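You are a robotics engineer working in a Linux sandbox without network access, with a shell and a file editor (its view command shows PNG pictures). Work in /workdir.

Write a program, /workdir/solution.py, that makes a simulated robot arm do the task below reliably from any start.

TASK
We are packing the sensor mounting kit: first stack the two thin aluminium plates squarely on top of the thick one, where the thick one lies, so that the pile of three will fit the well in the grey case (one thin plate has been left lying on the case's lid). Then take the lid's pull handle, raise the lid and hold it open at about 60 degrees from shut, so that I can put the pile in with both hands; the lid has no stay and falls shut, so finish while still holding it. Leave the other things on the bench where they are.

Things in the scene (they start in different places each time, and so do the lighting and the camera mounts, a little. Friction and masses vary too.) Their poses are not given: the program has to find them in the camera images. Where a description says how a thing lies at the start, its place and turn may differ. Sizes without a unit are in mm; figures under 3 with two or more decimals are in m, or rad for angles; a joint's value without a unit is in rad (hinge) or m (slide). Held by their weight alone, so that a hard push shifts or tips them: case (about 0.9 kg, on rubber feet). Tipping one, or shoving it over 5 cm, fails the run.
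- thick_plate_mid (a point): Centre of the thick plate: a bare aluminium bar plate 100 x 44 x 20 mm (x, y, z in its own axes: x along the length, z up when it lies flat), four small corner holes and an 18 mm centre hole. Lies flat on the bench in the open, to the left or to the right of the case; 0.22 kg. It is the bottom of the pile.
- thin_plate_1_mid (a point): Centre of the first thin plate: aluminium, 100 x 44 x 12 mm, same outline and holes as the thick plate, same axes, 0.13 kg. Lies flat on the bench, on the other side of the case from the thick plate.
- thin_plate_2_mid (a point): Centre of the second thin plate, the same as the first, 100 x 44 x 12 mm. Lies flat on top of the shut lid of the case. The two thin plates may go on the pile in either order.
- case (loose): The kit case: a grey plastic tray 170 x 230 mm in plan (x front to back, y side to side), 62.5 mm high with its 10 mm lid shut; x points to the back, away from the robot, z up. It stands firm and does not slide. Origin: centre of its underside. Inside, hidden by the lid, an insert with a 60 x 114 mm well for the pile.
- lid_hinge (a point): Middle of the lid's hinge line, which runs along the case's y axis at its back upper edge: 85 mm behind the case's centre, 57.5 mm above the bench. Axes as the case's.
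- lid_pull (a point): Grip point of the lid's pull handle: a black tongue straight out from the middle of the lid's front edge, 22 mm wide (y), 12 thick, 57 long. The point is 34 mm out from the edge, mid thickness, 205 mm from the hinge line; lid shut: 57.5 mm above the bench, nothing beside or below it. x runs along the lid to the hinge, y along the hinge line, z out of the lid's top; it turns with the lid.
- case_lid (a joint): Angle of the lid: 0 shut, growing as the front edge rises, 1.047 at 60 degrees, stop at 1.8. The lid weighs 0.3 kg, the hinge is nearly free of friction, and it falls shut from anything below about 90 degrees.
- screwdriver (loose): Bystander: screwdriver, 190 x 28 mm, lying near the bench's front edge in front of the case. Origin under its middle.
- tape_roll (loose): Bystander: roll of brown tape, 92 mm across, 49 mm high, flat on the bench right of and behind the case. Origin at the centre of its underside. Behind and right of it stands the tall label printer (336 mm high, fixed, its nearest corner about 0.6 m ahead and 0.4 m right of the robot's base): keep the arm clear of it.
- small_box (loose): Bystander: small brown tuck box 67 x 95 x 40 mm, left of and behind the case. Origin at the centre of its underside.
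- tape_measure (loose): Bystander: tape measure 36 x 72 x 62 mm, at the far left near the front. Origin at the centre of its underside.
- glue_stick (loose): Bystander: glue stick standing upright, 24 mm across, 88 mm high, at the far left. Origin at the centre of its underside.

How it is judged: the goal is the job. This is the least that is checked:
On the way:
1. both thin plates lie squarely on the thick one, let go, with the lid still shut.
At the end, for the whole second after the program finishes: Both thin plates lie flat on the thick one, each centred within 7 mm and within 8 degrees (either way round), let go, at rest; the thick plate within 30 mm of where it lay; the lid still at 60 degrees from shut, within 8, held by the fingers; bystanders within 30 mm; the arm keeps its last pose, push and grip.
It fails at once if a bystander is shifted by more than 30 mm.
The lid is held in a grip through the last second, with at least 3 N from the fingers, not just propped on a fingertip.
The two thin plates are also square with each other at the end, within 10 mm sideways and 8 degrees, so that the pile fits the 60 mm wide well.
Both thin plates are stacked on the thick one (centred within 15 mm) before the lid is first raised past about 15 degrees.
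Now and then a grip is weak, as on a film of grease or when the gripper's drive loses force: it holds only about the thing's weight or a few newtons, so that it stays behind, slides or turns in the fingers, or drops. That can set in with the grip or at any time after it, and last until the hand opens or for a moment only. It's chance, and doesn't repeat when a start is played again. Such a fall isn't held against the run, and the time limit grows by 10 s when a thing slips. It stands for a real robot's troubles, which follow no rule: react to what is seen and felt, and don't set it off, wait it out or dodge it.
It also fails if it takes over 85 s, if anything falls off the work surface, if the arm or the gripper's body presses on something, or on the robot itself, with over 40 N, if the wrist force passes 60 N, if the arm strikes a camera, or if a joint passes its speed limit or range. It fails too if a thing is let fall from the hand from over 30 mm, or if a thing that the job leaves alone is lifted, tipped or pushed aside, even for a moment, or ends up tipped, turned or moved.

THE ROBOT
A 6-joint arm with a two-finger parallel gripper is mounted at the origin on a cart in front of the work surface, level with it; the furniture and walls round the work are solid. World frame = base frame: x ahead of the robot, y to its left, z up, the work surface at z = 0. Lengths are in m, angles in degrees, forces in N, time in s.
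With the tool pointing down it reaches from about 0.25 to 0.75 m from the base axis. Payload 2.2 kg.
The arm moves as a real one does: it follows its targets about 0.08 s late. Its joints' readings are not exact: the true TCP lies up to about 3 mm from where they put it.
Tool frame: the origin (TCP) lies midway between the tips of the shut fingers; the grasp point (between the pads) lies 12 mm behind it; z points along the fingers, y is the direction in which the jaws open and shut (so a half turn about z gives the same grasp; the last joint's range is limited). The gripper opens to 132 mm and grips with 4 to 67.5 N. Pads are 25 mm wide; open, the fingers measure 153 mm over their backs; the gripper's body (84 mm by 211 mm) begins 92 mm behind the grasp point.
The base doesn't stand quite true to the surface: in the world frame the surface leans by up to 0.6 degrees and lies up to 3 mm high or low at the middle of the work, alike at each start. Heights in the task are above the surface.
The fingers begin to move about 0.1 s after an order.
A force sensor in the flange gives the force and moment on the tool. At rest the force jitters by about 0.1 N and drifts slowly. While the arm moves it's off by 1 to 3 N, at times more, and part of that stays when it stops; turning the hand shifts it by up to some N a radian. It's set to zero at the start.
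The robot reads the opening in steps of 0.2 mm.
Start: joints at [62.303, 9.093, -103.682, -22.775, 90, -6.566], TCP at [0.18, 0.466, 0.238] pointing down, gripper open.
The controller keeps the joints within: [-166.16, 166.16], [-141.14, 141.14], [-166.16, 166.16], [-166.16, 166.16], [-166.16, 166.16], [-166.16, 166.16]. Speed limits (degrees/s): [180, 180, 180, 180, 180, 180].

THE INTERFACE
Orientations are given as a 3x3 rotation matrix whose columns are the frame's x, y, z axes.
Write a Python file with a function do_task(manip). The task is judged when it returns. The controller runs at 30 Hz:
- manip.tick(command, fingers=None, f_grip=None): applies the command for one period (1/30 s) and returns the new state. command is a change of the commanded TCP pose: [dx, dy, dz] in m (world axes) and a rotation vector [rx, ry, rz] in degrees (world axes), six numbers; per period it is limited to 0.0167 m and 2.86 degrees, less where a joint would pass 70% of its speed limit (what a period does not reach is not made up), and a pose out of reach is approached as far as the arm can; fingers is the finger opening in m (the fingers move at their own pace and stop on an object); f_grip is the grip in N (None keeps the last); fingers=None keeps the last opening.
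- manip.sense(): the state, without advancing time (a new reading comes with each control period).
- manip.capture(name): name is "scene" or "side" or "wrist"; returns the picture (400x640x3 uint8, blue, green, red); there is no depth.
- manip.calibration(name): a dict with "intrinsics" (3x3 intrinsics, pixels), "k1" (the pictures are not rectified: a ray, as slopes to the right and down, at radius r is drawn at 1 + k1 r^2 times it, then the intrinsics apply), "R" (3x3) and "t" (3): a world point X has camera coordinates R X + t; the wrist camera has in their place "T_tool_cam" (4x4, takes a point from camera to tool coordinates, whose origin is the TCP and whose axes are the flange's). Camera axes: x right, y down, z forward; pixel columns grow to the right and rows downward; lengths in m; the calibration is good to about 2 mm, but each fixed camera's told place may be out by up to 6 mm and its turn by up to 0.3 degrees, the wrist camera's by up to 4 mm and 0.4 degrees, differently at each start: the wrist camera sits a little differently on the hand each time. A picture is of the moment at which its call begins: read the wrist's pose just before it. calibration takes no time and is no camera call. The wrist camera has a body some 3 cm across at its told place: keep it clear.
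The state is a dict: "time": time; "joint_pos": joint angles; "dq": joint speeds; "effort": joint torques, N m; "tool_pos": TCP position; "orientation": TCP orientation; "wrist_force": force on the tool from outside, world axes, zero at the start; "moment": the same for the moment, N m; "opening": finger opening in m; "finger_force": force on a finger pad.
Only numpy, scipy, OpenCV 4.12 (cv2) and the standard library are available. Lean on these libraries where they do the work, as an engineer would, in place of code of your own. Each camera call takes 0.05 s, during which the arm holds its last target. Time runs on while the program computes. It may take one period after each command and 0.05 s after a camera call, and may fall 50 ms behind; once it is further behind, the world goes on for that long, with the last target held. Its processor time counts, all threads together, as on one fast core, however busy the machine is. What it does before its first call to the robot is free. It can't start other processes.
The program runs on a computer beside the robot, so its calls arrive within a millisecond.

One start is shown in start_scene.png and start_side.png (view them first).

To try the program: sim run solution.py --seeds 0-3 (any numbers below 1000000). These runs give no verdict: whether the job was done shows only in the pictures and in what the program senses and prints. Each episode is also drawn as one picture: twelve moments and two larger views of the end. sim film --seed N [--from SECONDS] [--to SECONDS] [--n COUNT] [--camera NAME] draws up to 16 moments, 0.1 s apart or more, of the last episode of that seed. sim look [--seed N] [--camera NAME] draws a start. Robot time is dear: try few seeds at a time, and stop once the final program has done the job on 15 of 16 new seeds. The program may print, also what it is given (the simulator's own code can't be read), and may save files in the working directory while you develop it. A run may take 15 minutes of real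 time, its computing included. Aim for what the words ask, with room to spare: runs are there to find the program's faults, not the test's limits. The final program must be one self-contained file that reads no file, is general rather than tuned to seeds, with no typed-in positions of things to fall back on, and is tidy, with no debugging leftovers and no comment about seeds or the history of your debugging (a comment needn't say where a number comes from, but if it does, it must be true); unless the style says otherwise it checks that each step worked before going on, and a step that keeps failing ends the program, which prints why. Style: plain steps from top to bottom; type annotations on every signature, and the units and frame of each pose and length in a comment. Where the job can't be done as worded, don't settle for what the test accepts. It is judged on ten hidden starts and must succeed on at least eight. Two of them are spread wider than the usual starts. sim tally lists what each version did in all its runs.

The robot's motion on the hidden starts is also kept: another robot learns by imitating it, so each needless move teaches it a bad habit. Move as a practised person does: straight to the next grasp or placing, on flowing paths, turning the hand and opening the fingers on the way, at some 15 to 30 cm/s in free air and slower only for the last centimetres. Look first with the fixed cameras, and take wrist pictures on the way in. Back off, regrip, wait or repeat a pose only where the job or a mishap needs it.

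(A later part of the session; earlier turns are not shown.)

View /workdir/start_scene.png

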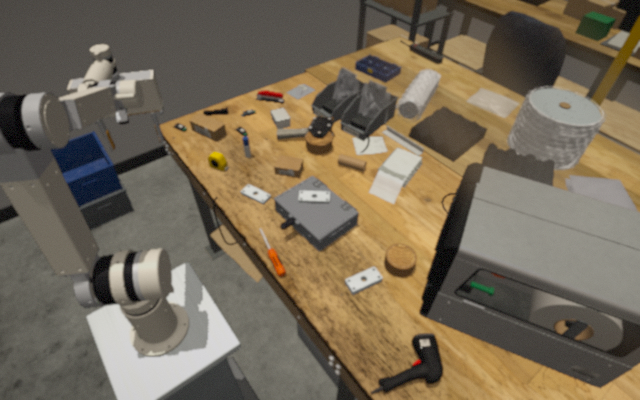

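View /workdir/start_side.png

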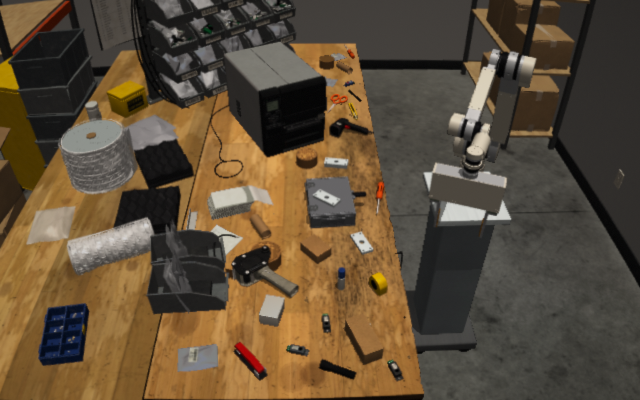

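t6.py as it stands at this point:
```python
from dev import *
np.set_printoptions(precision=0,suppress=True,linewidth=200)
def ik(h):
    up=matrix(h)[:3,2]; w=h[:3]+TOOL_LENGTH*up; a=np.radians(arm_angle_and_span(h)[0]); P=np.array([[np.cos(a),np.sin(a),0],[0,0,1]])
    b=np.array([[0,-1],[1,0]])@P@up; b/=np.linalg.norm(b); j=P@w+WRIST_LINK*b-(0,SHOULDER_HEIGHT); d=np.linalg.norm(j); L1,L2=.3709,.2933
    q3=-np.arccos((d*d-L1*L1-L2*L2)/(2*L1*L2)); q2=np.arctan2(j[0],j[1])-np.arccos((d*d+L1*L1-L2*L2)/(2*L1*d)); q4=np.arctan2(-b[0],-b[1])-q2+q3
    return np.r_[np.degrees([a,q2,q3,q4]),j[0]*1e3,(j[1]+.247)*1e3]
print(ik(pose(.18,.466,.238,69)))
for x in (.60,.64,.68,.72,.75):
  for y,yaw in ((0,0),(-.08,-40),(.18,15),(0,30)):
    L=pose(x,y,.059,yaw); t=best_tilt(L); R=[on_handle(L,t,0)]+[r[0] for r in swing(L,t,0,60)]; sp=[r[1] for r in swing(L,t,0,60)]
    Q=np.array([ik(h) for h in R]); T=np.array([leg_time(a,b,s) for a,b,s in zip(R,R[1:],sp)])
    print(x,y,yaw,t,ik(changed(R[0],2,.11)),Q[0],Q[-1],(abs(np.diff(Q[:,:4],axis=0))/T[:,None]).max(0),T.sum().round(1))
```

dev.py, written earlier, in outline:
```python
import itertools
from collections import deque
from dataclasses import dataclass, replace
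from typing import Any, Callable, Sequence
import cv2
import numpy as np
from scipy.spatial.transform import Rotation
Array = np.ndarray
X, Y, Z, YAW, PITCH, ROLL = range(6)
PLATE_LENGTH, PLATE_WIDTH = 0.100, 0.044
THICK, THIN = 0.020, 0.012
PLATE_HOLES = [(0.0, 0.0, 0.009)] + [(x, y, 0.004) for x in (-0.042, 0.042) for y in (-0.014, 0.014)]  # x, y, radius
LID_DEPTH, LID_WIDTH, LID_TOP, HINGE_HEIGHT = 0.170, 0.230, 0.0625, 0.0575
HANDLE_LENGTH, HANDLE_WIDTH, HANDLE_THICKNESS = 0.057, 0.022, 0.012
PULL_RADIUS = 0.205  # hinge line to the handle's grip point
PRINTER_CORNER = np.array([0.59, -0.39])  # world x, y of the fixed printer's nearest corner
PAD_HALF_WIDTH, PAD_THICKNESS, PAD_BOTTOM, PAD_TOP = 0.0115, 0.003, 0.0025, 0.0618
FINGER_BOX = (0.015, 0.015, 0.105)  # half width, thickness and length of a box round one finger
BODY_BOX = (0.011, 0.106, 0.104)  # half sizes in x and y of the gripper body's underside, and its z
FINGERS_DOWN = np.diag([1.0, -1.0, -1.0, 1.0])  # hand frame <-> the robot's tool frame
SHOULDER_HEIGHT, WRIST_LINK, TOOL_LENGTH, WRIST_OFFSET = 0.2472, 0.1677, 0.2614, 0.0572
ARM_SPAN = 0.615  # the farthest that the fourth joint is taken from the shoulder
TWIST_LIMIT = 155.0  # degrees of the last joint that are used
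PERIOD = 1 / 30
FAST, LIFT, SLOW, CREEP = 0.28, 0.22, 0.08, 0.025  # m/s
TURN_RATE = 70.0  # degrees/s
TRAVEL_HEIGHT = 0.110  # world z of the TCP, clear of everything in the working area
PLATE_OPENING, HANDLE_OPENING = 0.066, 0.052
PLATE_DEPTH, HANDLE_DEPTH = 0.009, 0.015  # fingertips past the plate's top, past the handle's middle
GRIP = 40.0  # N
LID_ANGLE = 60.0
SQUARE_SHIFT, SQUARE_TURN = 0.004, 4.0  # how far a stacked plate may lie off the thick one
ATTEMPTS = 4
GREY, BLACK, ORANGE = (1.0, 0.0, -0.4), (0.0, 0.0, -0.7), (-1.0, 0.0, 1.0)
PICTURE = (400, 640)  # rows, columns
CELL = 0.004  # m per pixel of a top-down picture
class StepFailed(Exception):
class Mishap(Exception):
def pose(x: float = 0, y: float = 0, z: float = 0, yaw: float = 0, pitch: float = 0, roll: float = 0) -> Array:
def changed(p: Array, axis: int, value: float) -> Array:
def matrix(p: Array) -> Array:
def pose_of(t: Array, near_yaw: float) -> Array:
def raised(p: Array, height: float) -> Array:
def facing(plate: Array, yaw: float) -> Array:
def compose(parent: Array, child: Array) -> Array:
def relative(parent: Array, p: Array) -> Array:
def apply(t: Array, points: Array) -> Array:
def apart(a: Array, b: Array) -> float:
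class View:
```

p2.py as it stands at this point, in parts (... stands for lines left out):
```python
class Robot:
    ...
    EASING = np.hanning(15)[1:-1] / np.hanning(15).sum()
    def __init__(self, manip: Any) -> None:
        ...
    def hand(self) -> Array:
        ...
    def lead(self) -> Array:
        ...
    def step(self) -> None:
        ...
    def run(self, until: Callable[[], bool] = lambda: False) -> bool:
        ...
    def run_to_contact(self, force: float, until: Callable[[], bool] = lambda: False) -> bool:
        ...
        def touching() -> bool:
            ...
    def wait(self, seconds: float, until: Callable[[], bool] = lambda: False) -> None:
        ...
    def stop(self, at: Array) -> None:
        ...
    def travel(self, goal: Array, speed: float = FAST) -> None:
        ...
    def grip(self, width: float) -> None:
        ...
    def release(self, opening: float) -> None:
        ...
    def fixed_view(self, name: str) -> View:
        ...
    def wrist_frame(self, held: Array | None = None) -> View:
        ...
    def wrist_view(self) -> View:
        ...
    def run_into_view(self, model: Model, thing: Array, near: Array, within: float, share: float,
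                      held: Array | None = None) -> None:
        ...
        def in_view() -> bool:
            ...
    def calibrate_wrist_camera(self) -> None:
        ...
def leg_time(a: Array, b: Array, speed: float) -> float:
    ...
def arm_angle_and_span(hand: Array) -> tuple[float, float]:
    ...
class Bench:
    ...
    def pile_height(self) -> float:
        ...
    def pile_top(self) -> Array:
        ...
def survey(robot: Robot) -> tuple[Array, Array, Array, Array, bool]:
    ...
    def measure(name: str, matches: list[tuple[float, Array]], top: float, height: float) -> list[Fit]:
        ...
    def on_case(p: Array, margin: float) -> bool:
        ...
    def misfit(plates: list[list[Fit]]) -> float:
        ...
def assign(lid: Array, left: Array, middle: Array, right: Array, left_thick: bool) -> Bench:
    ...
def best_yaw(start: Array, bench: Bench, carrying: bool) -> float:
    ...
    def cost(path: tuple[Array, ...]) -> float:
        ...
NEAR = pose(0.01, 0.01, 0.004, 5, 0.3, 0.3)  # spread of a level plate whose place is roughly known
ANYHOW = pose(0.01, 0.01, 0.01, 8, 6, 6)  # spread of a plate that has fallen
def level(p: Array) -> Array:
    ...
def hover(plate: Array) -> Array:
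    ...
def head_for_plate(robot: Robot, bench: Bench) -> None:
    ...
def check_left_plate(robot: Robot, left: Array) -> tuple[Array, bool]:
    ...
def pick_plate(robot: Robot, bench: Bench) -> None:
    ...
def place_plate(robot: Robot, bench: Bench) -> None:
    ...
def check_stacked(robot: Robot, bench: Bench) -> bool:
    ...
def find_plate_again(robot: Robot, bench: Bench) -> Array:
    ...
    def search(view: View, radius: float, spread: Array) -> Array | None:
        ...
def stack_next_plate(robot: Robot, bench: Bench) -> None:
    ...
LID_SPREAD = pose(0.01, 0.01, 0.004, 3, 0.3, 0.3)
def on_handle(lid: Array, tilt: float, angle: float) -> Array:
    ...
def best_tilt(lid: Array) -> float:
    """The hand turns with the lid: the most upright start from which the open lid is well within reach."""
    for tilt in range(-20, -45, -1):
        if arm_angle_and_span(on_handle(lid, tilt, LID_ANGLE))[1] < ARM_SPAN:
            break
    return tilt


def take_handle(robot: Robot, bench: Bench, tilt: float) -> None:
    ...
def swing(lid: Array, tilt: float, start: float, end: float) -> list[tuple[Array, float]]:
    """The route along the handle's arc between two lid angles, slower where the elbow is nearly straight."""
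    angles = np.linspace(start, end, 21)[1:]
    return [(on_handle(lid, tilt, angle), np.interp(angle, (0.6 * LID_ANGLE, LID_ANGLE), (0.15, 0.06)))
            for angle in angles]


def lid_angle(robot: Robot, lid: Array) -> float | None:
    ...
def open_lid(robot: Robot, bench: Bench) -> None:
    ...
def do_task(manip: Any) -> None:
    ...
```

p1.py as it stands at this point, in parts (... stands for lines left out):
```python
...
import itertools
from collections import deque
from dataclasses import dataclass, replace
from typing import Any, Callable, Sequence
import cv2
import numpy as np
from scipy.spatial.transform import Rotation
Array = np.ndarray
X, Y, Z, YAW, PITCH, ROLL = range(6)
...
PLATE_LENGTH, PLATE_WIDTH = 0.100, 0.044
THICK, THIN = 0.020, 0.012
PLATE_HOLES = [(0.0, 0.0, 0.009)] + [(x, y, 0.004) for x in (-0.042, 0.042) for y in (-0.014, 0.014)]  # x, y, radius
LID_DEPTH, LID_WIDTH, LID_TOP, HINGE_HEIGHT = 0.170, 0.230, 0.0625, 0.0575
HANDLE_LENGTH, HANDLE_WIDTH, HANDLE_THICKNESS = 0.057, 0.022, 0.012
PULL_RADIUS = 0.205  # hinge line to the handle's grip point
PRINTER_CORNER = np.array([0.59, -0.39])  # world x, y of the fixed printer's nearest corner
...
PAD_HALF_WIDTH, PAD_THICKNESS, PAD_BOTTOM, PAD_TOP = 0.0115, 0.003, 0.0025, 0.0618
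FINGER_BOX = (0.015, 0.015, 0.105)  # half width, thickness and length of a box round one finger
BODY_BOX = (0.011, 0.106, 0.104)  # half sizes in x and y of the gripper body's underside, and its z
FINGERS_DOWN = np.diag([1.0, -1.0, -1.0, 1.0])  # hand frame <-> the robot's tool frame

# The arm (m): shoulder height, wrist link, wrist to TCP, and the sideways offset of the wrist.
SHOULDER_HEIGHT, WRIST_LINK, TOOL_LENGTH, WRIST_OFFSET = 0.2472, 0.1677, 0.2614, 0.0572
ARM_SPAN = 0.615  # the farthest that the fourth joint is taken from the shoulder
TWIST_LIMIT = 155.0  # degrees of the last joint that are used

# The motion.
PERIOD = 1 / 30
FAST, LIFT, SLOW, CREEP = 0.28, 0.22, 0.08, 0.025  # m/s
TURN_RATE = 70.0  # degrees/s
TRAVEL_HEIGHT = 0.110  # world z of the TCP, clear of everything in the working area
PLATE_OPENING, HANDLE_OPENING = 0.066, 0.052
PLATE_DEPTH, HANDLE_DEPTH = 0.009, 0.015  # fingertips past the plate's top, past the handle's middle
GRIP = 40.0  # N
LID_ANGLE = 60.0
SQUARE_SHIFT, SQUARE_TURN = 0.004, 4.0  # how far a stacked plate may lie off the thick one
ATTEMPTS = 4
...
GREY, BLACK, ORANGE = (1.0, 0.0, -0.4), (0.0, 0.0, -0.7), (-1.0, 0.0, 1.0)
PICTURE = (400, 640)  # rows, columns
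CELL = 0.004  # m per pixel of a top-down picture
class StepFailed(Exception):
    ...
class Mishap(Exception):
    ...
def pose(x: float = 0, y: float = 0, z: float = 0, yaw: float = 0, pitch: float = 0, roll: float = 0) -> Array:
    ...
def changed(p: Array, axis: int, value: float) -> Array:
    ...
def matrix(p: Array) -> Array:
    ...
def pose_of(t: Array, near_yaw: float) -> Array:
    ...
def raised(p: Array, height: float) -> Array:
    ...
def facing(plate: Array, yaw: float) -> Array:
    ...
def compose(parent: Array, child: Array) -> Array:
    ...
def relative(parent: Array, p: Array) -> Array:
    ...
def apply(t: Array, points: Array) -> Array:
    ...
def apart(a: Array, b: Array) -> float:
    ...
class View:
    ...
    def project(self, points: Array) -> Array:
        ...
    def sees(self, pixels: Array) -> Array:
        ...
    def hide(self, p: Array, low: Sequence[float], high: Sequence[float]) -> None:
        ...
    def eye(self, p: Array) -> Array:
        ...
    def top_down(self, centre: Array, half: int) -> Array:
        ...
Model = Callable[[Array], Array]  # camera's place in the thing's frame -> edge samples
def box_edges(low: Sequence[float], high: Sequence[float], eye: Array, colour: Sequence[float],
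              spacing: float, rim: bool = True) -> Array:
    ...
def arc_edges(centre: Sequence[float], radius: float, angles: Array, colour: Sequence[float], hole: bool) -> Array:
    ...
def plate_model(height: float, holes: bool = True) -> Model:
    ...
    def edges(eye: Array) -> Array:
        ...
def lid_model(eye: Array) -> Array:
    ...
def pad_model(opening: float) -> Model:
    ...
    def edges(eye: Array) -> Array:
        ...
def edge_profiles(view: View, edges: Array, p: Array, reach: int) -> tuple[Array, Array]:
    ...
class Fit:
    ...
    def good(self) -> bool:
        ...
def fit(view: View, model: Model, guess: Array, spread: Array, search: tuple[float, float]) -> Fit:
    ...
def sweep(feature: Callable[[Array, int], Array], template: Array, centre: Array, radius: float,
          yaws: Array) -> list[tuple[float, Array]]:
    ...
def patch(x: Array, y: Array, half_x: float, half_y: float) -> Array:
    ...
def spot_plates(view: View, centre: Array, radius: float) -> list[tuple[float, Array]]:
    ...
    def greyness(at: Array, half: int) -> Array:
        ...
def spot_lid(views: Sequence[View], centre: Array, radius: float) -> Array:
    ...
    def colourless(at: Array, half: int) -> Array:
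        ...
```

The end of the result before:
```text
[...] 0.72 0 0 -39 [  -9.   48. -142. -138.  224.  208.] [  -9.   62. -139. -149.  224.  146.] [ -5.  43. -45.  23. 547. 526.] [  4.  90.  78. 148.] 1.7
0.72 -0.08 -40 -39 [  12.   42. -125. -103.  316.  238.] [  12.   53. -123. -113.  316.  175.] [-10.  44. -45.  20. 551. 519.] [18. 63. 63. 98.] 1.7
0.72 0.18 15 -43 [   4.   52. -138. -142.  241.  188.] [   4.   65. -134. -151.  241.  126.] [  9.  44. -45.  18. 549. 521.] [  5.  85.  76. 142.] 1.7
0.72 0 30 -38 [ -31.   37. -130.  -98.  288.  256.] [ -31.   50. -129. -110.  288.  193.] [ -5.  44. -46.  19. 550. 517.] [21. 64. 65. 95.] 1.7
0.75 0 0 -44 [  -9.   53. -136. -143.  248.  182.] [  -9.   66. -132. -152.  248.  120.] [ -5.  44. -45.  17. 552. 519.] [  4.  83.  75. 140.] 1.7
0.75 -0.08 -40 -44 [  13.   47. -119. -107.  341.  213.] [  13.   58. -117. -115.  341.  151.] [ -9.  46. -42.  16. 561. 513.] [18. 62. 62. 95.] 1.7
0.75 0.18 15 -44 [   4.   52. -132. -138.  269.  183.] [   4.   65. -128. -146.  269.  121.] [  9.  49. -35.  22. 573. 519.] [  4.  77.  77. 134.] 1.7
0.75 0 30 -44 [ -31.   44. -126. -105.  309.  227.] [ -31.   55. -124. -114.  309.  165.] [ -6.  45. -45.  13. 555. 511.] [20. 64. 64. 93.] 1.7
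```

```bash
cd /workdir; sed -i 's/ARM_SPAN = 0.615/ARM_SPAN = 0.625/' p1.py; python3 - <<'E'
s=open('p2.py').read()
s=s.replace("range(-20, -45, -1)","range(-16, -45, -1)")
s=s.replace("np.interp(angle, (0.6 * LID_ANGLE, LID_ANGLE), (0.15, 0.06))","np.interp(angle / LID_ANGLE, (0.1, 0.45, 0.7, 1), (0.075, 0.12, 0.12, 0.07))")
s=s.replace("slower where the elbow is nearly straight","slower where the elbow is folded or stretched")
open('p2.py','w').write(s)
E
cat p1.py p2.py hook.py > dev.py; python3 t6.py | cut -c1-20,85-; sim run dev.py --seeds 0-1
```

```text
[  62.    9. -104.  
0.6 0 0 -16 [ -10.  0.] [ -5.  43. -45.  46. 545. 530.] [ 3. 60. 68. 99.] 2.2
0.6 -0.08 -40 -16 [ 4.  263.] [-16.  41. -50.  41. 536. 524.] [13. 32. 59. 75.] 2.2
0.6 0.18 15 -20 [     233.] [ 12.  44. -42.  44. 551. 533.] [ 2. 57. 70. 92.] 2.2
0.6 0 30 -16 [ -29. 71.] [ -2.  39. -53.  37. 528. 520.] [17. 30. 58. 70.] 2.2
0.64 0 0 -22 [ -10. 25.] [ -5.  45. -40.  43. 554. 534.] [ 3. 55. 73. 92.] 2.2
0.64 -0.08 -40 -20 [65.  250.] [-14.  45. -41.  41. 556. 526.] [13. 31. 65. 75.] 2.2
0.64 0.18 15 -27 [  .  203.] [ 11.  45. -41.  38. 553. 534.] [ 3. 53. 75. 95.] 2.2
0.64 0 30 -18 [ -27.264.] [ -2.  46. -41.  40. 559. 521.] [16. 32. 66. 71.] 2.2
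0.68 0 0 -30 [  -9. 89.] [ -5.  45. -41.  34. 553. 533.] [ 3. 51. 76. 97.] 2.1
0.68 -0.08 -40 -29 [89.  217.] [-12.  45. -42.  31. 555. 526.] [14. 30. 66. 76.] 2.1
0.68 0.18 15 -34 [  .  170.] [ 10.  45. -40.  30. 556. 531.] [  3.  47.  78. 100.] 2.1
0.68 0 30 -27 [ -29.236.] [ -3.  46. -41.  32. 558. 523.] [16. 31. 67. 71.] 2.2
0.72 0 0 -37 [  -9. 55.] [ -5.  45. -40.  27. 557. 528.] [  3.  46.  79. 102.] 2.1
0.72 -0.08 -40 -37 [18.  184.] [-11.  46. -41.  24. 560. 521.] [14. 31. 68. 76.] 2.1
0.72 0.18 15 -41 [  .  136.] [  9.  46. -41.  23. 559. 524.] [  3.  45.  80. 103.] 2.1
0.72 0 30 -36 [ -30.201.] [ -5.  46. -42.  23. 558. 519.] [16. 31. 67. 72.] 2.1
0.75 0 0 -43 [  -9. 25.] [ -5.  45. -42.  20. 557. 521.] [  3.  45.  78. 104.] 2.1
0.75 -0.08 -40 -43 [42.  156.] [ -9.  47. -40.  18. 565. 515.] [14. 31. 69. 76.] 2.1
0.75 0.18 15 -44 [  .  121.] [  9.  49. -35.  22. 573. 519.] [  3.  42.  90. 102.] 2.1
0.75 0 30 -42 [ -30.174.] [ -6.  47. -41.  17. 563. 514.] [16. 31. 69. 73.] 2.1
seed 0: ran (19.52 s, 0.36 s of it while the program computed)
  peaks (forces smoothed over 0.04 s; joint_speed as a share of its limit): {'wrist_N': 10.68, 'joint_speed': 0.49}
  printed:
    0.51 survey [682.0 40.9 57.5 -16.6 -0.0 0.0] [396.5 264.9 20.0 47.2 -0.0 -0.0] [602.7 76.5 74.5 63.1 -0.0 -0.0] [436.0 -167.7 12.0 37.0 -0.0 -0.0] True
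    1.66 left [399.5 258.4 20.8 47.3 0.1 -0.0] sup 0.91 seen 0.86 [399.1 259.0 20.9 46.5 0.1 0.0] sup 0.77 seen 0.87
    2.84 pick [604.8 71.6 76.2 63.4 0.1 -0.1] sup 0.66 seen 0.80 [2.1 -5.0 1.7 0.3 0.1 -0.1]
    4.79 held [486.8 139.6 120.6 55.0 0.5 0.4] sup 0.76 seen 0.86 [-1.3 0.1 8.3 -0.0 0.3 -0.0]
    4.79 pile [399.2 256.4 21.2 47.5 0.1 0.0] sup 0.96 seen 1.00 [-0.3 -2.1 0.4 0.2 0.1 0.0]
    6.09 contact [1.4 -0.2 -0.7 -0.1 -0.3 -0.0]
    6.61 stacked [401.8 257.8 34.4 47.5 -0.3 -0.0] sup 0.62 seen 1.00 [2.8 -0.9 1.2 0.0 -0.3 -0.0]
    8.43 pick [440.2 -174.1 14.4 37.6 0.0 -0.1] sup 0.81 seen 0.80 [4.2 -6.5 2.4 0.7 0.0 -0.1]
    11.61 held [406.2 159.0 118.2 45.1 -0.1 0.0] sup 0.79 seen 0.86 [-1.3 0.1 8.0 0.2 0.0 -0.0]
    12.64 contact [1.3 -0.1 -0.7 -0.1 -0.3 -0.0]
    13.16 stacked [401.4 257.2 44.9 47.4 0.0 -0.0] sup 0.68 seen 1.00 [2.1 -1.1 -0.3 -0.0 0.0 -0.0]
    both thin plates are stacked
    14.34 lid [685.5 36.2 59.7 -16.1 -0.1 -0.1] sup 0.90 seen 0.66 [3.6 -4.7 2.2 0.5 -0.1 -0.1] -30
    18.19 open [686.3 36.3 61.5 -15.9 59.1 0.3] sup 0.74 seen 0.53 [0.8 0.2 1.9 0.1 59.1 0.3]
    holding the lid at 59.6 degrees with 40 N
    saved 0
seed 1: ran (19.61 s, 0.38 s of it while the program computed)
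  peaks (forces smoothed over 0.04 s; joint_speed as a share of its limit): {'wrist_N': 9.74, 'joint_speed': 0.54}
  printed:
    0.47 survey [677.1 -36.0 57.5 -17.7 -0.0 -0.0] [534.5 344.3 12.0 152.9 0.0 0.0] [564.0 41.0 74.5 63.7 -0.0 -0.0] [498.2 -269.0 20.0 147.9 0.0 0.0] False
    1.84 left [535.8 348.5 14.0 152.9 -0.0 -0.1] sup 0.98 seen 0.89 [535.8 348.4 13.4 152.9 -0.0 -0.0] sup 0.98 seen 0.89
    2.12 pick [535.9 347.6 13.2 -27.0 0.0 -0.0] sup 1.00 seen 1.00 [0.1 -0.8 -0.2 0.1 0.0 -0.0]
    5.81 held [468.6 -124.5 123.4 -31.0 0.3 -0.1] sup 0.86 seen 0.85 [-0.1 0.1 6.5 0.2 0.1 0.0]
    5.81 pile [503.1 -264.6 23.8 -31.7 -0.0 -0.0] sup 0.94 seen 0.81 [4.9 4.4 3.8 0.5 -0.0 -0.0]
    7.11 contact [0.8 -0.6 -0.7 -0.1 -0.3 -0.1]
    7.62 stacked [504.7 -265.7 35.3 -31.7 -0.0 -0.0] sup 0.83 seen 1.00 [1.9 -0.1 -0.5 -0.0 -0.0 -0.0]
    9.07 pick [563.6 42.8 75.7 -115.8 0.0 -0.0] sup 0.81 seen 0.82 [-0.4 1.8 1.2 0.5 0.0 -0.0]
    11.39 held [519.8 -170.7 117.0 -55.0 0.6 -0.1] sup 0.87 seen 0.85 [0.6 0.0 7.9 -0.1 0.5 0.0]
    12.43 contact [1.2 0.9 -0.8 0.1 -0.2 -0.1]
    12.94 stacked [505.2 -264.6 47.6 -31.7 -0.0 -0.0] sup 0.80 seen 1.00 [1.7 1.1 -0.3 -0.1 -0.0 -0.0]
    both thin plates are stacked
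    14.46 lid [679.3 -30.3 59.9 -16.9 -0.2 0.0] sup 0.89 seen 0.75 [2.1 5.8 2.4 0.8 -0.2 0.0] -29
    18.27 open [679.2 -25.0 61.3 -16.7 59.2 0.1] sup 0.83 seen 0.51 [-0.1 5.2 1.4 0.2 59.2 0.1]
    holding the lid at 59.0 degrees with 40 N
    saved 1
seed 0 drawn, picture: /workdir/pics/film_31_0.png
seed 1 drawn, picture: /workdir/pics/film_31_1.png
2 run
```

View /workdir/pics/film_31_1.png

```bash
cd /workdir; cat > tr.py <<'E'
import sys,pickle
from dev import *
np.set_printoptions(precision=1,suppress=True,linewidth=220)
T,P=pickle.load(open(f'd/run{sys.argv[1]}.pkl','rb')); a,b,k=float(sys.argv[2]),float(sys.argv[3]),int(sys.argv[4])
c=P[0][1]['tool_pos'].copy(); prev=None
for i,(cm,kw,s) in enumerate(T):
    c+=cm[:3]; M=np.eye(4);M[:3,:3]=s['orientation'];M[:3,3]=s['tool_pos']; h=pose_of(M@FINGERS_DOWN,0)
    if a<=s['time']<=b and i%k==0: print(f"{s['time']:.2f}",h*[1e3,1e3,1e3,1,1,1],'err',(h[:3]-c)*1e3,f"v {np.linalg.norm(cm[:3])*30:.2f}",'F',s['wrist_force'],f"{s['opening']*1e3:.1f} {s['finger_force']:.1f}")
E
python3 tr.py 1 5.8 9.9 2; python3 tr.py 1 14.4 19 2
```

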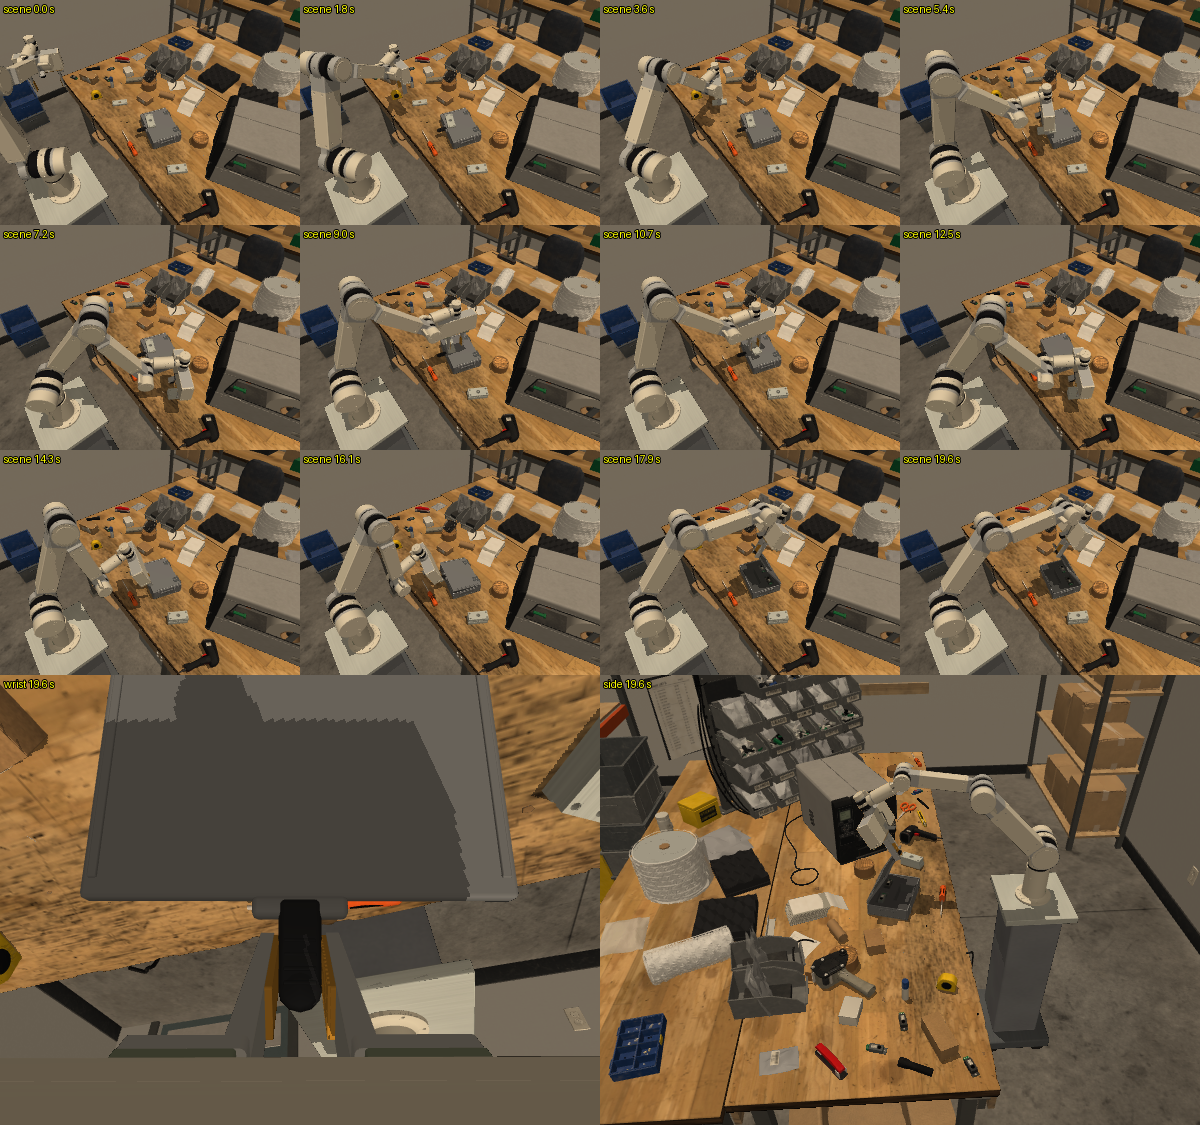

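```text
5.84 [ 466.9 -144.1  119.   -31.6   -0.1   -0.1] err [-0.5 12.9  0.5] v 0.28 F [-4.7 -0.9 -0.8] 43.4 40.0
5.91 [ 465.7 -154.6  119.4  -31.5   -0.1   -0.1] err [-0.1 20.7  0.7] v 0.27 F [-5.2  4.7 -1.9] 43.4 40.0
5.97 [ 464.1 -170.5  119.4  -31.5   -0.1   -0.1] err [-2.2 22.6  1. ] v 0.26 F [-6.8  1.7 -1.7] 43.4 40.0
6.04 [ 464.4 -188.2  119.4  -31.7   -0.1   -0.1] err [-5.9 21.8  2. ] v 0.26 F [-5.6  0.7 -0.6] 43.4 40.0
6.11 [ 467.7 -205.5  118.8  -31.9   -0.1   -0.1] err [-9.9 20.5  3.1] v 0.27 F [-6.2  2.4 -1. ] 43.4 40.0
6.17 [ 474.5 -221.9  117.4  -32.    -0.1   -0.1] err [-12.2  18.6   4.7] v 0.26 F [-5.9  1.2 -0.8] 43.4 40.0
6.24 [ 483.5 -237.1  115.1  -32.1   -0.2   -0.1] err [-11.1  15.2   7.5] v 0.22 F [-5.1  1.7  0.1] 43.4 40.0
6.31 [ 492.3 -249.9  110.8  -32.1   -0.4   -0.1] err [-7.6 10.1 11.6] v 0.18 F [-3.4 -0.2 -0.2] 43.4 40.0
6.38 [ 497.3 -258.   102.3  -32.1   -0.1   -0.1] err [-5.1  5.7 14.9] v 0.19 F [-5.   0.8 -0.6] 43.4 40.0
6.44 [ 500.  -262.3   90.9  -32.1   -0.    -0.1] err [-3.   2.4 16.8] v 0.20 F [-4.1  1.  -0.7] 43.4 40.0
6.51 [ 502.7 -264.8   79.2  -32.1   -0.2   -0.1] err [-0.4 -0.1 17.8] v 0.18 F [-3.7  0.3 -0.9] 43.4 40.0
6.58 [ 503.6 -265.5   67.   -32.1   -0.3   -0.1] err [ 0.5 -0.7 16. ] v 0.15 F [-5.2  1.6 -0.7] 43.4 40.0
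6.64 [ 502.9 -265.    55.3  -32.1   -0.1   -0.1] err [-0.2 -0.3 12.1] v 0.11 F [-5.1  1.1 -2. ] 43.4 40.0
6.71 [ 502.4 -264.7   46.5  -32.1   -0.    -0.1] err [-0.7  0.   8.7] v 0.07 F [-5.9  0.2 -1.1] 43.4 40.0
6.78 [ 502.6 -264.8   40.6  -32.1   -0.    -0.1] err [-0.5 -0.1  6.6] v 0.05 F [-5.1  1.6 -2. ] 43.4 40.0
6.84 [ 503.  -265.    36.6  -32.    -0.1   -0.1] err [-0.2 -0.3  5.3] v 0.04 F [-5.   1.8 -2.4] 43.4 40.0
6.91 [ 503.2 -265.1   33.7  -32.    -0.2   -0.1] err [ 0.  -0.4  4.3] v 0.03 F [-5.1  1.1 -1.6] 43.4 40.0
6.97 [ 503.3 -265.    31.5  -32.    -0.2   -0.1] err [ 0.1 -0.3  3.7] v 0.03 F [-5.1  1.5 -1. ] 43.4 40.0
7.04 [ 503.3 -265.    29.6  -32.    -0.2   -0.1] err [ 0.2 -0.2  3.5] v 0.02 F [-4.5  1.4 -1.4] 43.4 40.0
7.11 [ 504.  -265.3   28.5  -32.    -0.3   -0.1] err [ 0.8 -0.6  4.1] v 0.02 F [-6.5  3.3 11.3] 43.4 40.0
7.17 [ 504.7 -265.9   28.6  -32.    -0.5   -0.1] err [ 1.6 -1.1  0. ] v 0.00 F [-5.9  2.1  9.2] 43.4 40.0
7.24 [ 504.3 -265.6   28.1  -32.    -0.4   -0.1] err [ 1.2 -0.9 -0.5] v 0.00 F [-5.2  1.3 -1.4] 46.7 0.0
7.31 [ 503.4 -265.    27.5  -32.    -0.2   -0.1] err [ 0.3 -0.3 -1.1] v 0.00 F [-5.4  1.4 -0.3] 59.4 0.0
7.38 [ 503.1 -264.7   27.2  -32.    -0.1   -0. ] err [-0.   0.1 -1.7] v 0.01 F [-5.1  1.3  0.1] 64.4 0.0
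7.44 [ 502.7 -264.3   27.   -32.     0.    -0. ] err [-0.4  0.4 -3.8] v 0.04 F [-5.1  1.2 -0.1] 65.7 0.0
7.51 [ 502.  -263.9   28.4  -31.9    0.2   -0. ] err [-1.1  0.8 -7.6] v 0.09 F [-4.8  0.7 -0.3] 65.8 0.0
7.58 [ 500.9 -263.2   32.6  -31.9    0.3   -0. ] err [ -2.2   1.5 -12.9] v 0.16 F [-4.7  1.  -1.1] 66.0 0.0
7.69 [ 500.7 -263.    45.   -31.9    0.2   -0. ] err [ -2.4   1.7 -13.2] v 0.20 F [-4.7  0.5 -0.9] 66.0 0.0
7.76 [ 500.2 -262.7   53.9  -31.9    0.4   -0. ] err [ -3.    2.  -18.6] v 0.22 F [-4.7  0.  -0.4] 66.0 0.0
7.83 [ 500.3 -262.8   67.5  -31.9    0.4   -0. ] err [ -3.1   1.  -18.8] v 0.20 F [-5.8  2.7  0.8] 66.0 0.0
7.89 [ 500.9 -263.2   82.6  -32.2    0.2   -0. ] err [ -3.1  -3.3 -15.3] v 0.18 F [-4.6  1.5 -0.1] 66.0 0.0
7.96 [ 501.7 -262.    95.8  -33.5   -0.    -0. ] err [ -4.  -10.2  -9.9] v 0.18 F [-4.4  0.7  1.4] 66.0 0.0
8.03 [ 503.3 -255.8  105.1  -35.8   -0.1   -0. ] err [ -5.  -16.8  -4.6] v 0.22 F [-6.6  1.9  0.8] 66.0 0.0
8.09 [ 507.6 -245.7  111.9  -39.2   -0.4    0. ] err [ -3.8 -22.5   0.7] v 0.25 F [-5.4  0.5  1.2] 66.0 0.0
8.16 [ 511.8 -231.3  115.   -43.4   -0.6    0.1] err [ -2.9 -24.9   3.2] v 0.26 F [-3.5  0.5  0.5] 66.0 0.0
8.22 [ 514.4 -214.   114.9  -47.8   -0.4    0.1] err [ -3.7 -24.5   2.6] v 0.26 F [-5.6  2.3 -0.3] 66.0 0.0
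8.29 [ 516.9 -196.2  114.3  -52.4   -0.1    0. ] err [ -4.5 -23.6   1.5] v 0.26 F [-6.5  3.   1. ] 66.0 0.0
8.36 [ 519.9 -178.9  114.3  -57.1    0.    -0. ] err [ -4.9 -23.2   0.9] v 0.26 F [-5.9  2.4 -0.4] 66.0 0.0
8.43 [ 523.2 -161.7  114.7  -61.7    0.1   -0.1] err [ -5.  -22.9   0.7] v 0.26 F [-4.9  2.6  0.3] 66.0 0.0
8.49 [ 526.9 -144.8  115.3  -66.4    0.    -0.1] err [ -4.7 -23.    0.9] v 0.26 F [-4.4  3.5 -1.2] 66.0 0.0
8.56 [ 530.6 -128.   116.   -71.1    0.    -0. ] err [ -4.3 -23.    1. ] v 0.26 F [-5.4  3.9 -0.6] 66.0 0.0
8.62 [ 534.4 -111.2  116.8  -75.7   -0.     0. ] err [ -3.8 -23.1   1.3] v 0.26 F [-4.1  4.5  0.1] 66.0 0.0
8.69 [537.8 -94.2 117.1 -80.4  -0.    0.1] err [ -3.9 -23.1   1.1] v 0.26 F [-5.   3.5 -0.9] 66.0 0.0
8.76 [540.3 -77.1 117.  -85.1  -0.    0. ] err [ -4.7 -22.8   0.4] v 0.26 F [-3.5  3.7  0. ] 66.0 0.0
8.82 [542.6 -59.9 117.2 -89.7  -0.   -0.1] err [ -5.8 -22.6   0.1] v 0.26 F [-4.4  3.  -0.9] 66.0 0.0
8.89 [546.2 -43.1 119.2 -94.4  -0.    0.1] err [ -5.5 -22.7   1.6] v 0.26 F [-5.3  3.4 -1.4] 66.0 0.0
8.96 [550.4 -26.3 121.6 -99.1  -0.    0.3] err [ -4.7 -22.8   3.5] v 0.26 F [-5.1  4.7  0.2] 66.0 0.0
9.03 [ 554.1   -9.6  122.8 -103.7    0.     0.3] err [ -4.2 -22.1   4.2] v 0.24 F [-4.3  4.1 -0.5] 66.0 0.0
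9.14 [ 558.4   11.2  123.5 -108.8    0.1    0.3] err [ -2.6 -14.8   4.7] v 0.19 F [-4.2  4.4  0.6] 66.0 0.0
9.21 [ 560.1   20.9  123.5 -111.9    0.1    0.3] err [ -2.6 -14.4   5.9] v 0.13 F [-3.7  5.2  1.1] 66.0 0.0
9.28 [ 562.2   30.4  122.7 -114.2    0.1    0.3] err [-1.3 -9.8  9.5] v 0.10 F [-3.2  6.7  1.4] 66.0 0.0
9.34 [ 562.6   36.6  118.8 -115.4    0.     0.1] err [-1.1 -5.5 13.4] v 0.13 F [-5.   5.8 -0.4] 66.0 0.0
9.41 [ 565.6   39.3  113.8 -115.8    0.2    0.4] err [ 2.  -3.3 18.2] v 0.15 F [-3.3  6.5  0.9] 66.0 0.0
9.47 [ 566.9   40.1  105.3 -115.9    0.2    0.5] err [ 3.3 -2.7 18.9] v 0.13 F [-3.6  5.5  0.6] 66.0 0.0
9.54 [ 566.    40.2   94.9 -115.9    0.1    0.4] err [ 2.5 -2.6 15.9] v 0.10 F [-3.6  5.9 -0.2] 66.0 0.0
9.61 [ 565.3   40.2   86.2 -115.9    0.1    0.2] err [ 1.8 -2.6 12.5] v 0.07 F [-4.1  5.7 -0.4] 66.0 0.0
9.68 [ 565.3   40.2   80.  -116.     0.1    0.2] err [ 1.7 -2.6  9.9] v 0.05 F [-3.   5.5 -0.5] 66.0 0.0
9.74 [ 565.2   40.6   75.1 -116.     0.1    0.2] err [ 1.6 -2.2  7.3] v 0.03 F [-3.2  5.1  0.6] 66.0 0.0
9.81 [ 564.8   41.4   71.6 -115.9    0.     0.1] err [ 1.2 -1.4  4.6] v 0.01 F [-3.4  5.   0.3] 66.0 0.0
9.88 [ 564.4   42.1   69.6 -115.9   -0.     0. ] err [ 0.9 -0.7  2.8] v 0.00 F [-3.6  5.5 -0. ] 66.0 0.0
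14.49 [491.8  -4.2 114.1 -19.2 -26.8   0.2] err [  2.2 -11.2   4.2] v 0.18 F [-5.8  3.7 -2.1] 52.0 0.0
14.56 [491.8   2.5 114.5 -19.  -27.6   0.1] err [  2.5 -14.3   5. ] v 0.13 F [-5.3  0.9 -1.4] 52.0 0.0
14.62 [492.2  11.4 115.1 -18.5 -28.6   0.2] err [  2.9 -11.3   7.5] v 0.09 F [-5.1  2.  -0.2] 52.0 0.0
14.69 [492.1  18.5 113.1 -18.  -29.2   0.2] err [ 2.5 -7.2 10.2] v 0.09 F [-5.3  1.4 -0.8] 52.0 0.0
14.76 [492.5  22.4 109.1 -17.7 -29.5   0.2] err [ 2.6 -4.4 13.7] v 0.12 F [-5.1  1.9 -0.6] 52.0 0.0
14.82 [493.   23.9 102.7 -17.5 -29.6   0.3] err [ 2.9 -3.4 16.5] v 0.14 F [-4.8  0.8  0. ] 52.0 0.0
14.89 [492.8  24.2  93.6 -17.5 -29.6   0.3] err [ 2.6 -3.2 16.4] v 0.13 F [-4.6  0.4 -0.4] 52.0 0.0
14.96 [491.8  24.2  83.4 -17.4 -29.4   0.2] err [ 1.7 -3.2 13.9] v 0.11 F [-5.4  0.1 -1.6] 52.0 0.0
15.03 [490.4  24.2  74.1 -17.4 -29.1   0.1] err [ 0.3 -3.2 11. ] v 0.09 F [-5.  -0.1 -1.4] 52.0 0.0
15.09 [489.7  24.2  66.7 -17.3 -29.    0. ] err [-0.5 -3.2  9.1] v 0.08 F [-5.3  0.3 -0.7] 52.0 0.0
15.16 [489.7  24.2  61.1 -17.4 -29.    0. ] err [-0.4 -3.2  8.1] v 0.07 F [-5.3  0.9 -1.3] 52.0 0.0
15.22 [489.9  24.2  56.4 -17.4 -29.    0.1] err [-0.2 -3.2  6.9] v 0.05 F [-5.3  0.9 -1.8] 52.0 0.0
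15.29 [490.1  24.4  52.7 -17.3 -29.1   0.1] err [ 0.  -3.   5.1] v 0.02 F [-5.6  1.1 -1.4] 52.0 0.0
15.36 [490.2  25.   50.  -17.3 -29.1   0. ] err [ 0.1 -2.4  3.1] v 0.01 F [-4.8  0.4 -1.2] 52.0 0.0
15.43 [490.2  25.7  48.6 -17.1 -29.1   0. ] err [ 0.1 -1.7  1.8] v 0.00 F [-4.9  0.5 -0.8] 48.8 0.0
15.49 [490.3  26.4  48.2 -17.1 -29.1  -0. ] err [ 0.1 -0.9  1.4] v 0.00 F [-5.1  0.6 -1. ] 34.5 0.0
15.56 [490.3  27.   48.2 -17.  -29.1  -0. ] err [ 0.2 -0.4  1.4] v 0.00 F [-5.7  0.2 -2. ] 21.8 40.0
15.62 [490.3  27.   48.2 -17.  -29.1  -0.1] err [ 0.2 -0.4  1.3] v 0.00 F [-5.8 -1.3 -1.2] 21.8 40.0
15.69 [490.3  27.   48.2 -17.  -29.1  -0.1] err [ 0.3 -0.4  0.7] v 0.01 F [-5.3 -1.9 -1.2] 21.8 40.0
15.76 [490.3  27.   48.1 -16.9 -29.1  -0.1] err [ 0.3 -0.4 -1.3] v 0.03 F [-6.7 -0.9  4.6] 21.8 40.0
15.82 [490.1  27.4  48.2 -16.8 -28.5  -0.2] err [ 0.1 -0.  -4.3] v 0.05 F [-3.9 -1.4 -1. ] 21.8 40.0
15.89 [489.6  28.4  50.1 -16.7 -27.5  -0.3] err [-0.3  0.9 -6.8] v 0.07 F [-4.1 -3.1 -1. ] 21.8 40.0
15.96 [489.2  29.4  53.8 -16.6 -26.2  -0.4] err [-0.7  2.  -8.1] v 0.08 F [-4.6 -3.   0.5] 21.8 40.0
16.02 [489.1  29.8  58.8 -16.6 -24.8  -0.4] err [-0.9  2.4 -8.2] v 0.08 F [-5.7 -2.9  0.1] 21.8 40.0
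16.09 [489.3  30.1  64.1 -16.7 -23.4  -0.3] err [-1.   2.7 -8.1] v 0.08 F [-6.2 -3.6 -0.6] 21.8 40.0
16.16 [489.5  30.2  69.5 -16.7 -21.9  -0.3] err [-1.1  2.9 -8.2] v 0.08 F [-5.9 -1.9  0. ] 21.8 40.0
16.23 [489.9  30.1  75.  -16.7 -20.3  -0.3] err [-1.3  3.1 -8.5] v 0.09 F [-6.6 -2.4 -0.1] 21.8 40.0
16.29 [490.4  30.   80.6 -16.7 -18.6  -0.3] err [-1.6  3.2 -8.8] v 0.09 F [-6.2 -2.4  0.6] 21.8 40.0
16.36 [491.2  29.8  86.5 -16.7 -16.9  -0.3] err [-1.8  3.3 -9.1] v 0.09 F [-7.4 -2.3  0.6] 21.8 40.0
16.43 [492.1  29.6  92.6 -16.7 -15.1  -0.3] err [-2.1  3.5 -9.4] v 0.10 F [-6.9 -2.8  0.9] 21.8 40.0
16.49 [493.3  29.3  98.9 -16.7 -13.2  -0.3] err [-2.4  3.6 -9.7] v 0.10 F [-8.3 -2.4  1.1] 21.8 40.0
16.56 [494.7  29.  105.4 -16.7 -11.2  -0.3] err [ -2.8   3.8 -10. ] v 0.11 F [-8.2 -2.4  0.1] 21.8 40.0
16.62 [496.5  28.5 112.1 -16.7  -9.2  -0.3] err [ -3.2   4.1 -10.3] v 0.11 F [-8.3 -2.2  1.9] 21.8 40.0
16.69 [498.6  28.  119.1 -16.7  -7.1  -0.3] err [ -3.5   4.3 -10.5] v 0.12 F [-7.9 -2.2  2.3] 21.8 40.0
16.76 [501.   27.4 126.3 -16.7  -4.9  -0.3] err [ -3.9   4.5 -10.6] v 0.12 F [-8.9 -1.6  2.6] 21.8 40.0
16.82 [503.8  26.7 133.6 -16.7  -2.6  -0.3] err [ -4.1   4.7 -10.5] v 0.12 F [-9.  -1.   1.8] 21.8 40.0
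16.89 [507.   25.8 141.  -16.7  -0.4  -0.3] err [ -4.3   4.9 -10.3] v 0.12 F [-7.5 -1.7  2.2] 21.8 40.0
16.96 [510.9  24.8 150.1 -16.6   1.7  -0.2] err [-4.1  5.  -8.2] v 0.12 F [-2.5 -1.9 -1.1] 21.8 40.0
17.02 [514.2  24.4 158.1 -16.6   4.   -0.1] err [-4.7  5.8 -7. ] v 0.12 F [-3.1  0.  -4. ] 21.8 40.0
17.09 [517.7  23.5 165.  -16.6   6.4  -0.1] err [-5.4  6.1 -6.8] v 0.12 F [-3.2 -0.3 -5.1] 21.8 40.0
17.16 [521.8  22.2 171.6 -16.6   8.7  -0.1] err [-5.7  6.2 -6.5] v 0.12 F [-2.6  0.1 -4.6] 21.8 40.0
17.23 [526.2  20.9 178.1 -16.6  10.9  -0.1] err [-5.8  6.3 -6.2] v 0.11 F [-3.1 -0.4 -6.1] 21.8 40.0
17.29 [530.7  19.6 184.2 -16.6  13.2  -0.1] err [-5.7  6.3 -5.7] v 0.11 F [-2.8 -1.4 -5.1] 21.8 40.0
17.36 [535.3  18.2 189.9 -16.6  15.3  -0.2] err [-5.6  6.3 -5.2] v 0.10 F [-3.  -1.6 -5.8] 21.8 40.0
17.43 [539.8  17.  195.1 -16.6  17.4  -0.1] err [-5.5  6.4 -4.8] v 0.10 F [-3.8 -0.9 -5.5] 21.8 40.0
17.49 [544.3  15.7 199.9 -16.6  19.3  -0.1] err [-5.4  6.5 -4.4] v 0.09 F [-2.8 -0.8 -4.9] 21.8 40.0
17.56 [548.7  14.5 204.3 -16.6  21.1  -0.1] err [-5.2  6.5 -4. ] v 0.09 F [-3.   0.4 -5.4] 21.8 40.0
17.62 [552.9  13.3 208.3 -16.6  22.9  -0.1] err [-5.   6.6 -3.6] v 0.08 F [-3.6  0.1 -4.9] 21.8 40.0
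17.69 [557.1  12.1 212.1 -16.5  24.5  -0.1] err [-4.8  6.6 -3.3] v 0.08 F [-2.7  0.8 -5.2] 21.8 40.0
17.76 [561.1  11.  215.5 -16.5  26.1  -0.1] err [-4.6  6.6 -2.9] v 0.07 F [-3.1  0.2 -4.9] 21.8 40.0
17.82 [565.1   9.9 218.6 -16.5  27.5  -0.1] err [-4.   6.5 -2.4] v 0.06 F [-2.7  0.4 -5.3] 21.8 40.0
17.89 [568.7   8.8 221.2 -16.5  28.8  -0.1] err [-2.9  6.3 -1.8] v 0.04 F [-2.8  0.6 -3.9] 21.8 40.0
17.96 [571.5   7.9 223.  -16.5  29.8  -0.2] err [-1.6  5.8 -1. ] v 0.02 F [-4.4  0.1 -3.5] 21.8 40.0
18.02 [573.4   7.3 224.1 -16.5  30.4  -0.1] err [-0.3  5.4 -0.4] v 0.01 F [-4.9 -0.1 -1.9] 21.8 40.0
18.09 [574.2   7.1 224.5 -16.5  30.7  -0.1] err [ 0.4  5.2 -0.1] v 0.00 F [-4.9 -0.6 -1.1] 21.8 40.0
18.16 [574.3   6.8 224.6 -16.5  30.8  -0.1] err [0.5 4.9 0. ] v 0.00 F [-3.3  0.2 -4. ] 21.8 40.0
18.23 [574.2   6.3 224.7 -16.6  30.9  -0. ] err [0.4 4.5 0.1] v 0.00 F [-2.9  1.1 -4.2] 21.8 40.0
```

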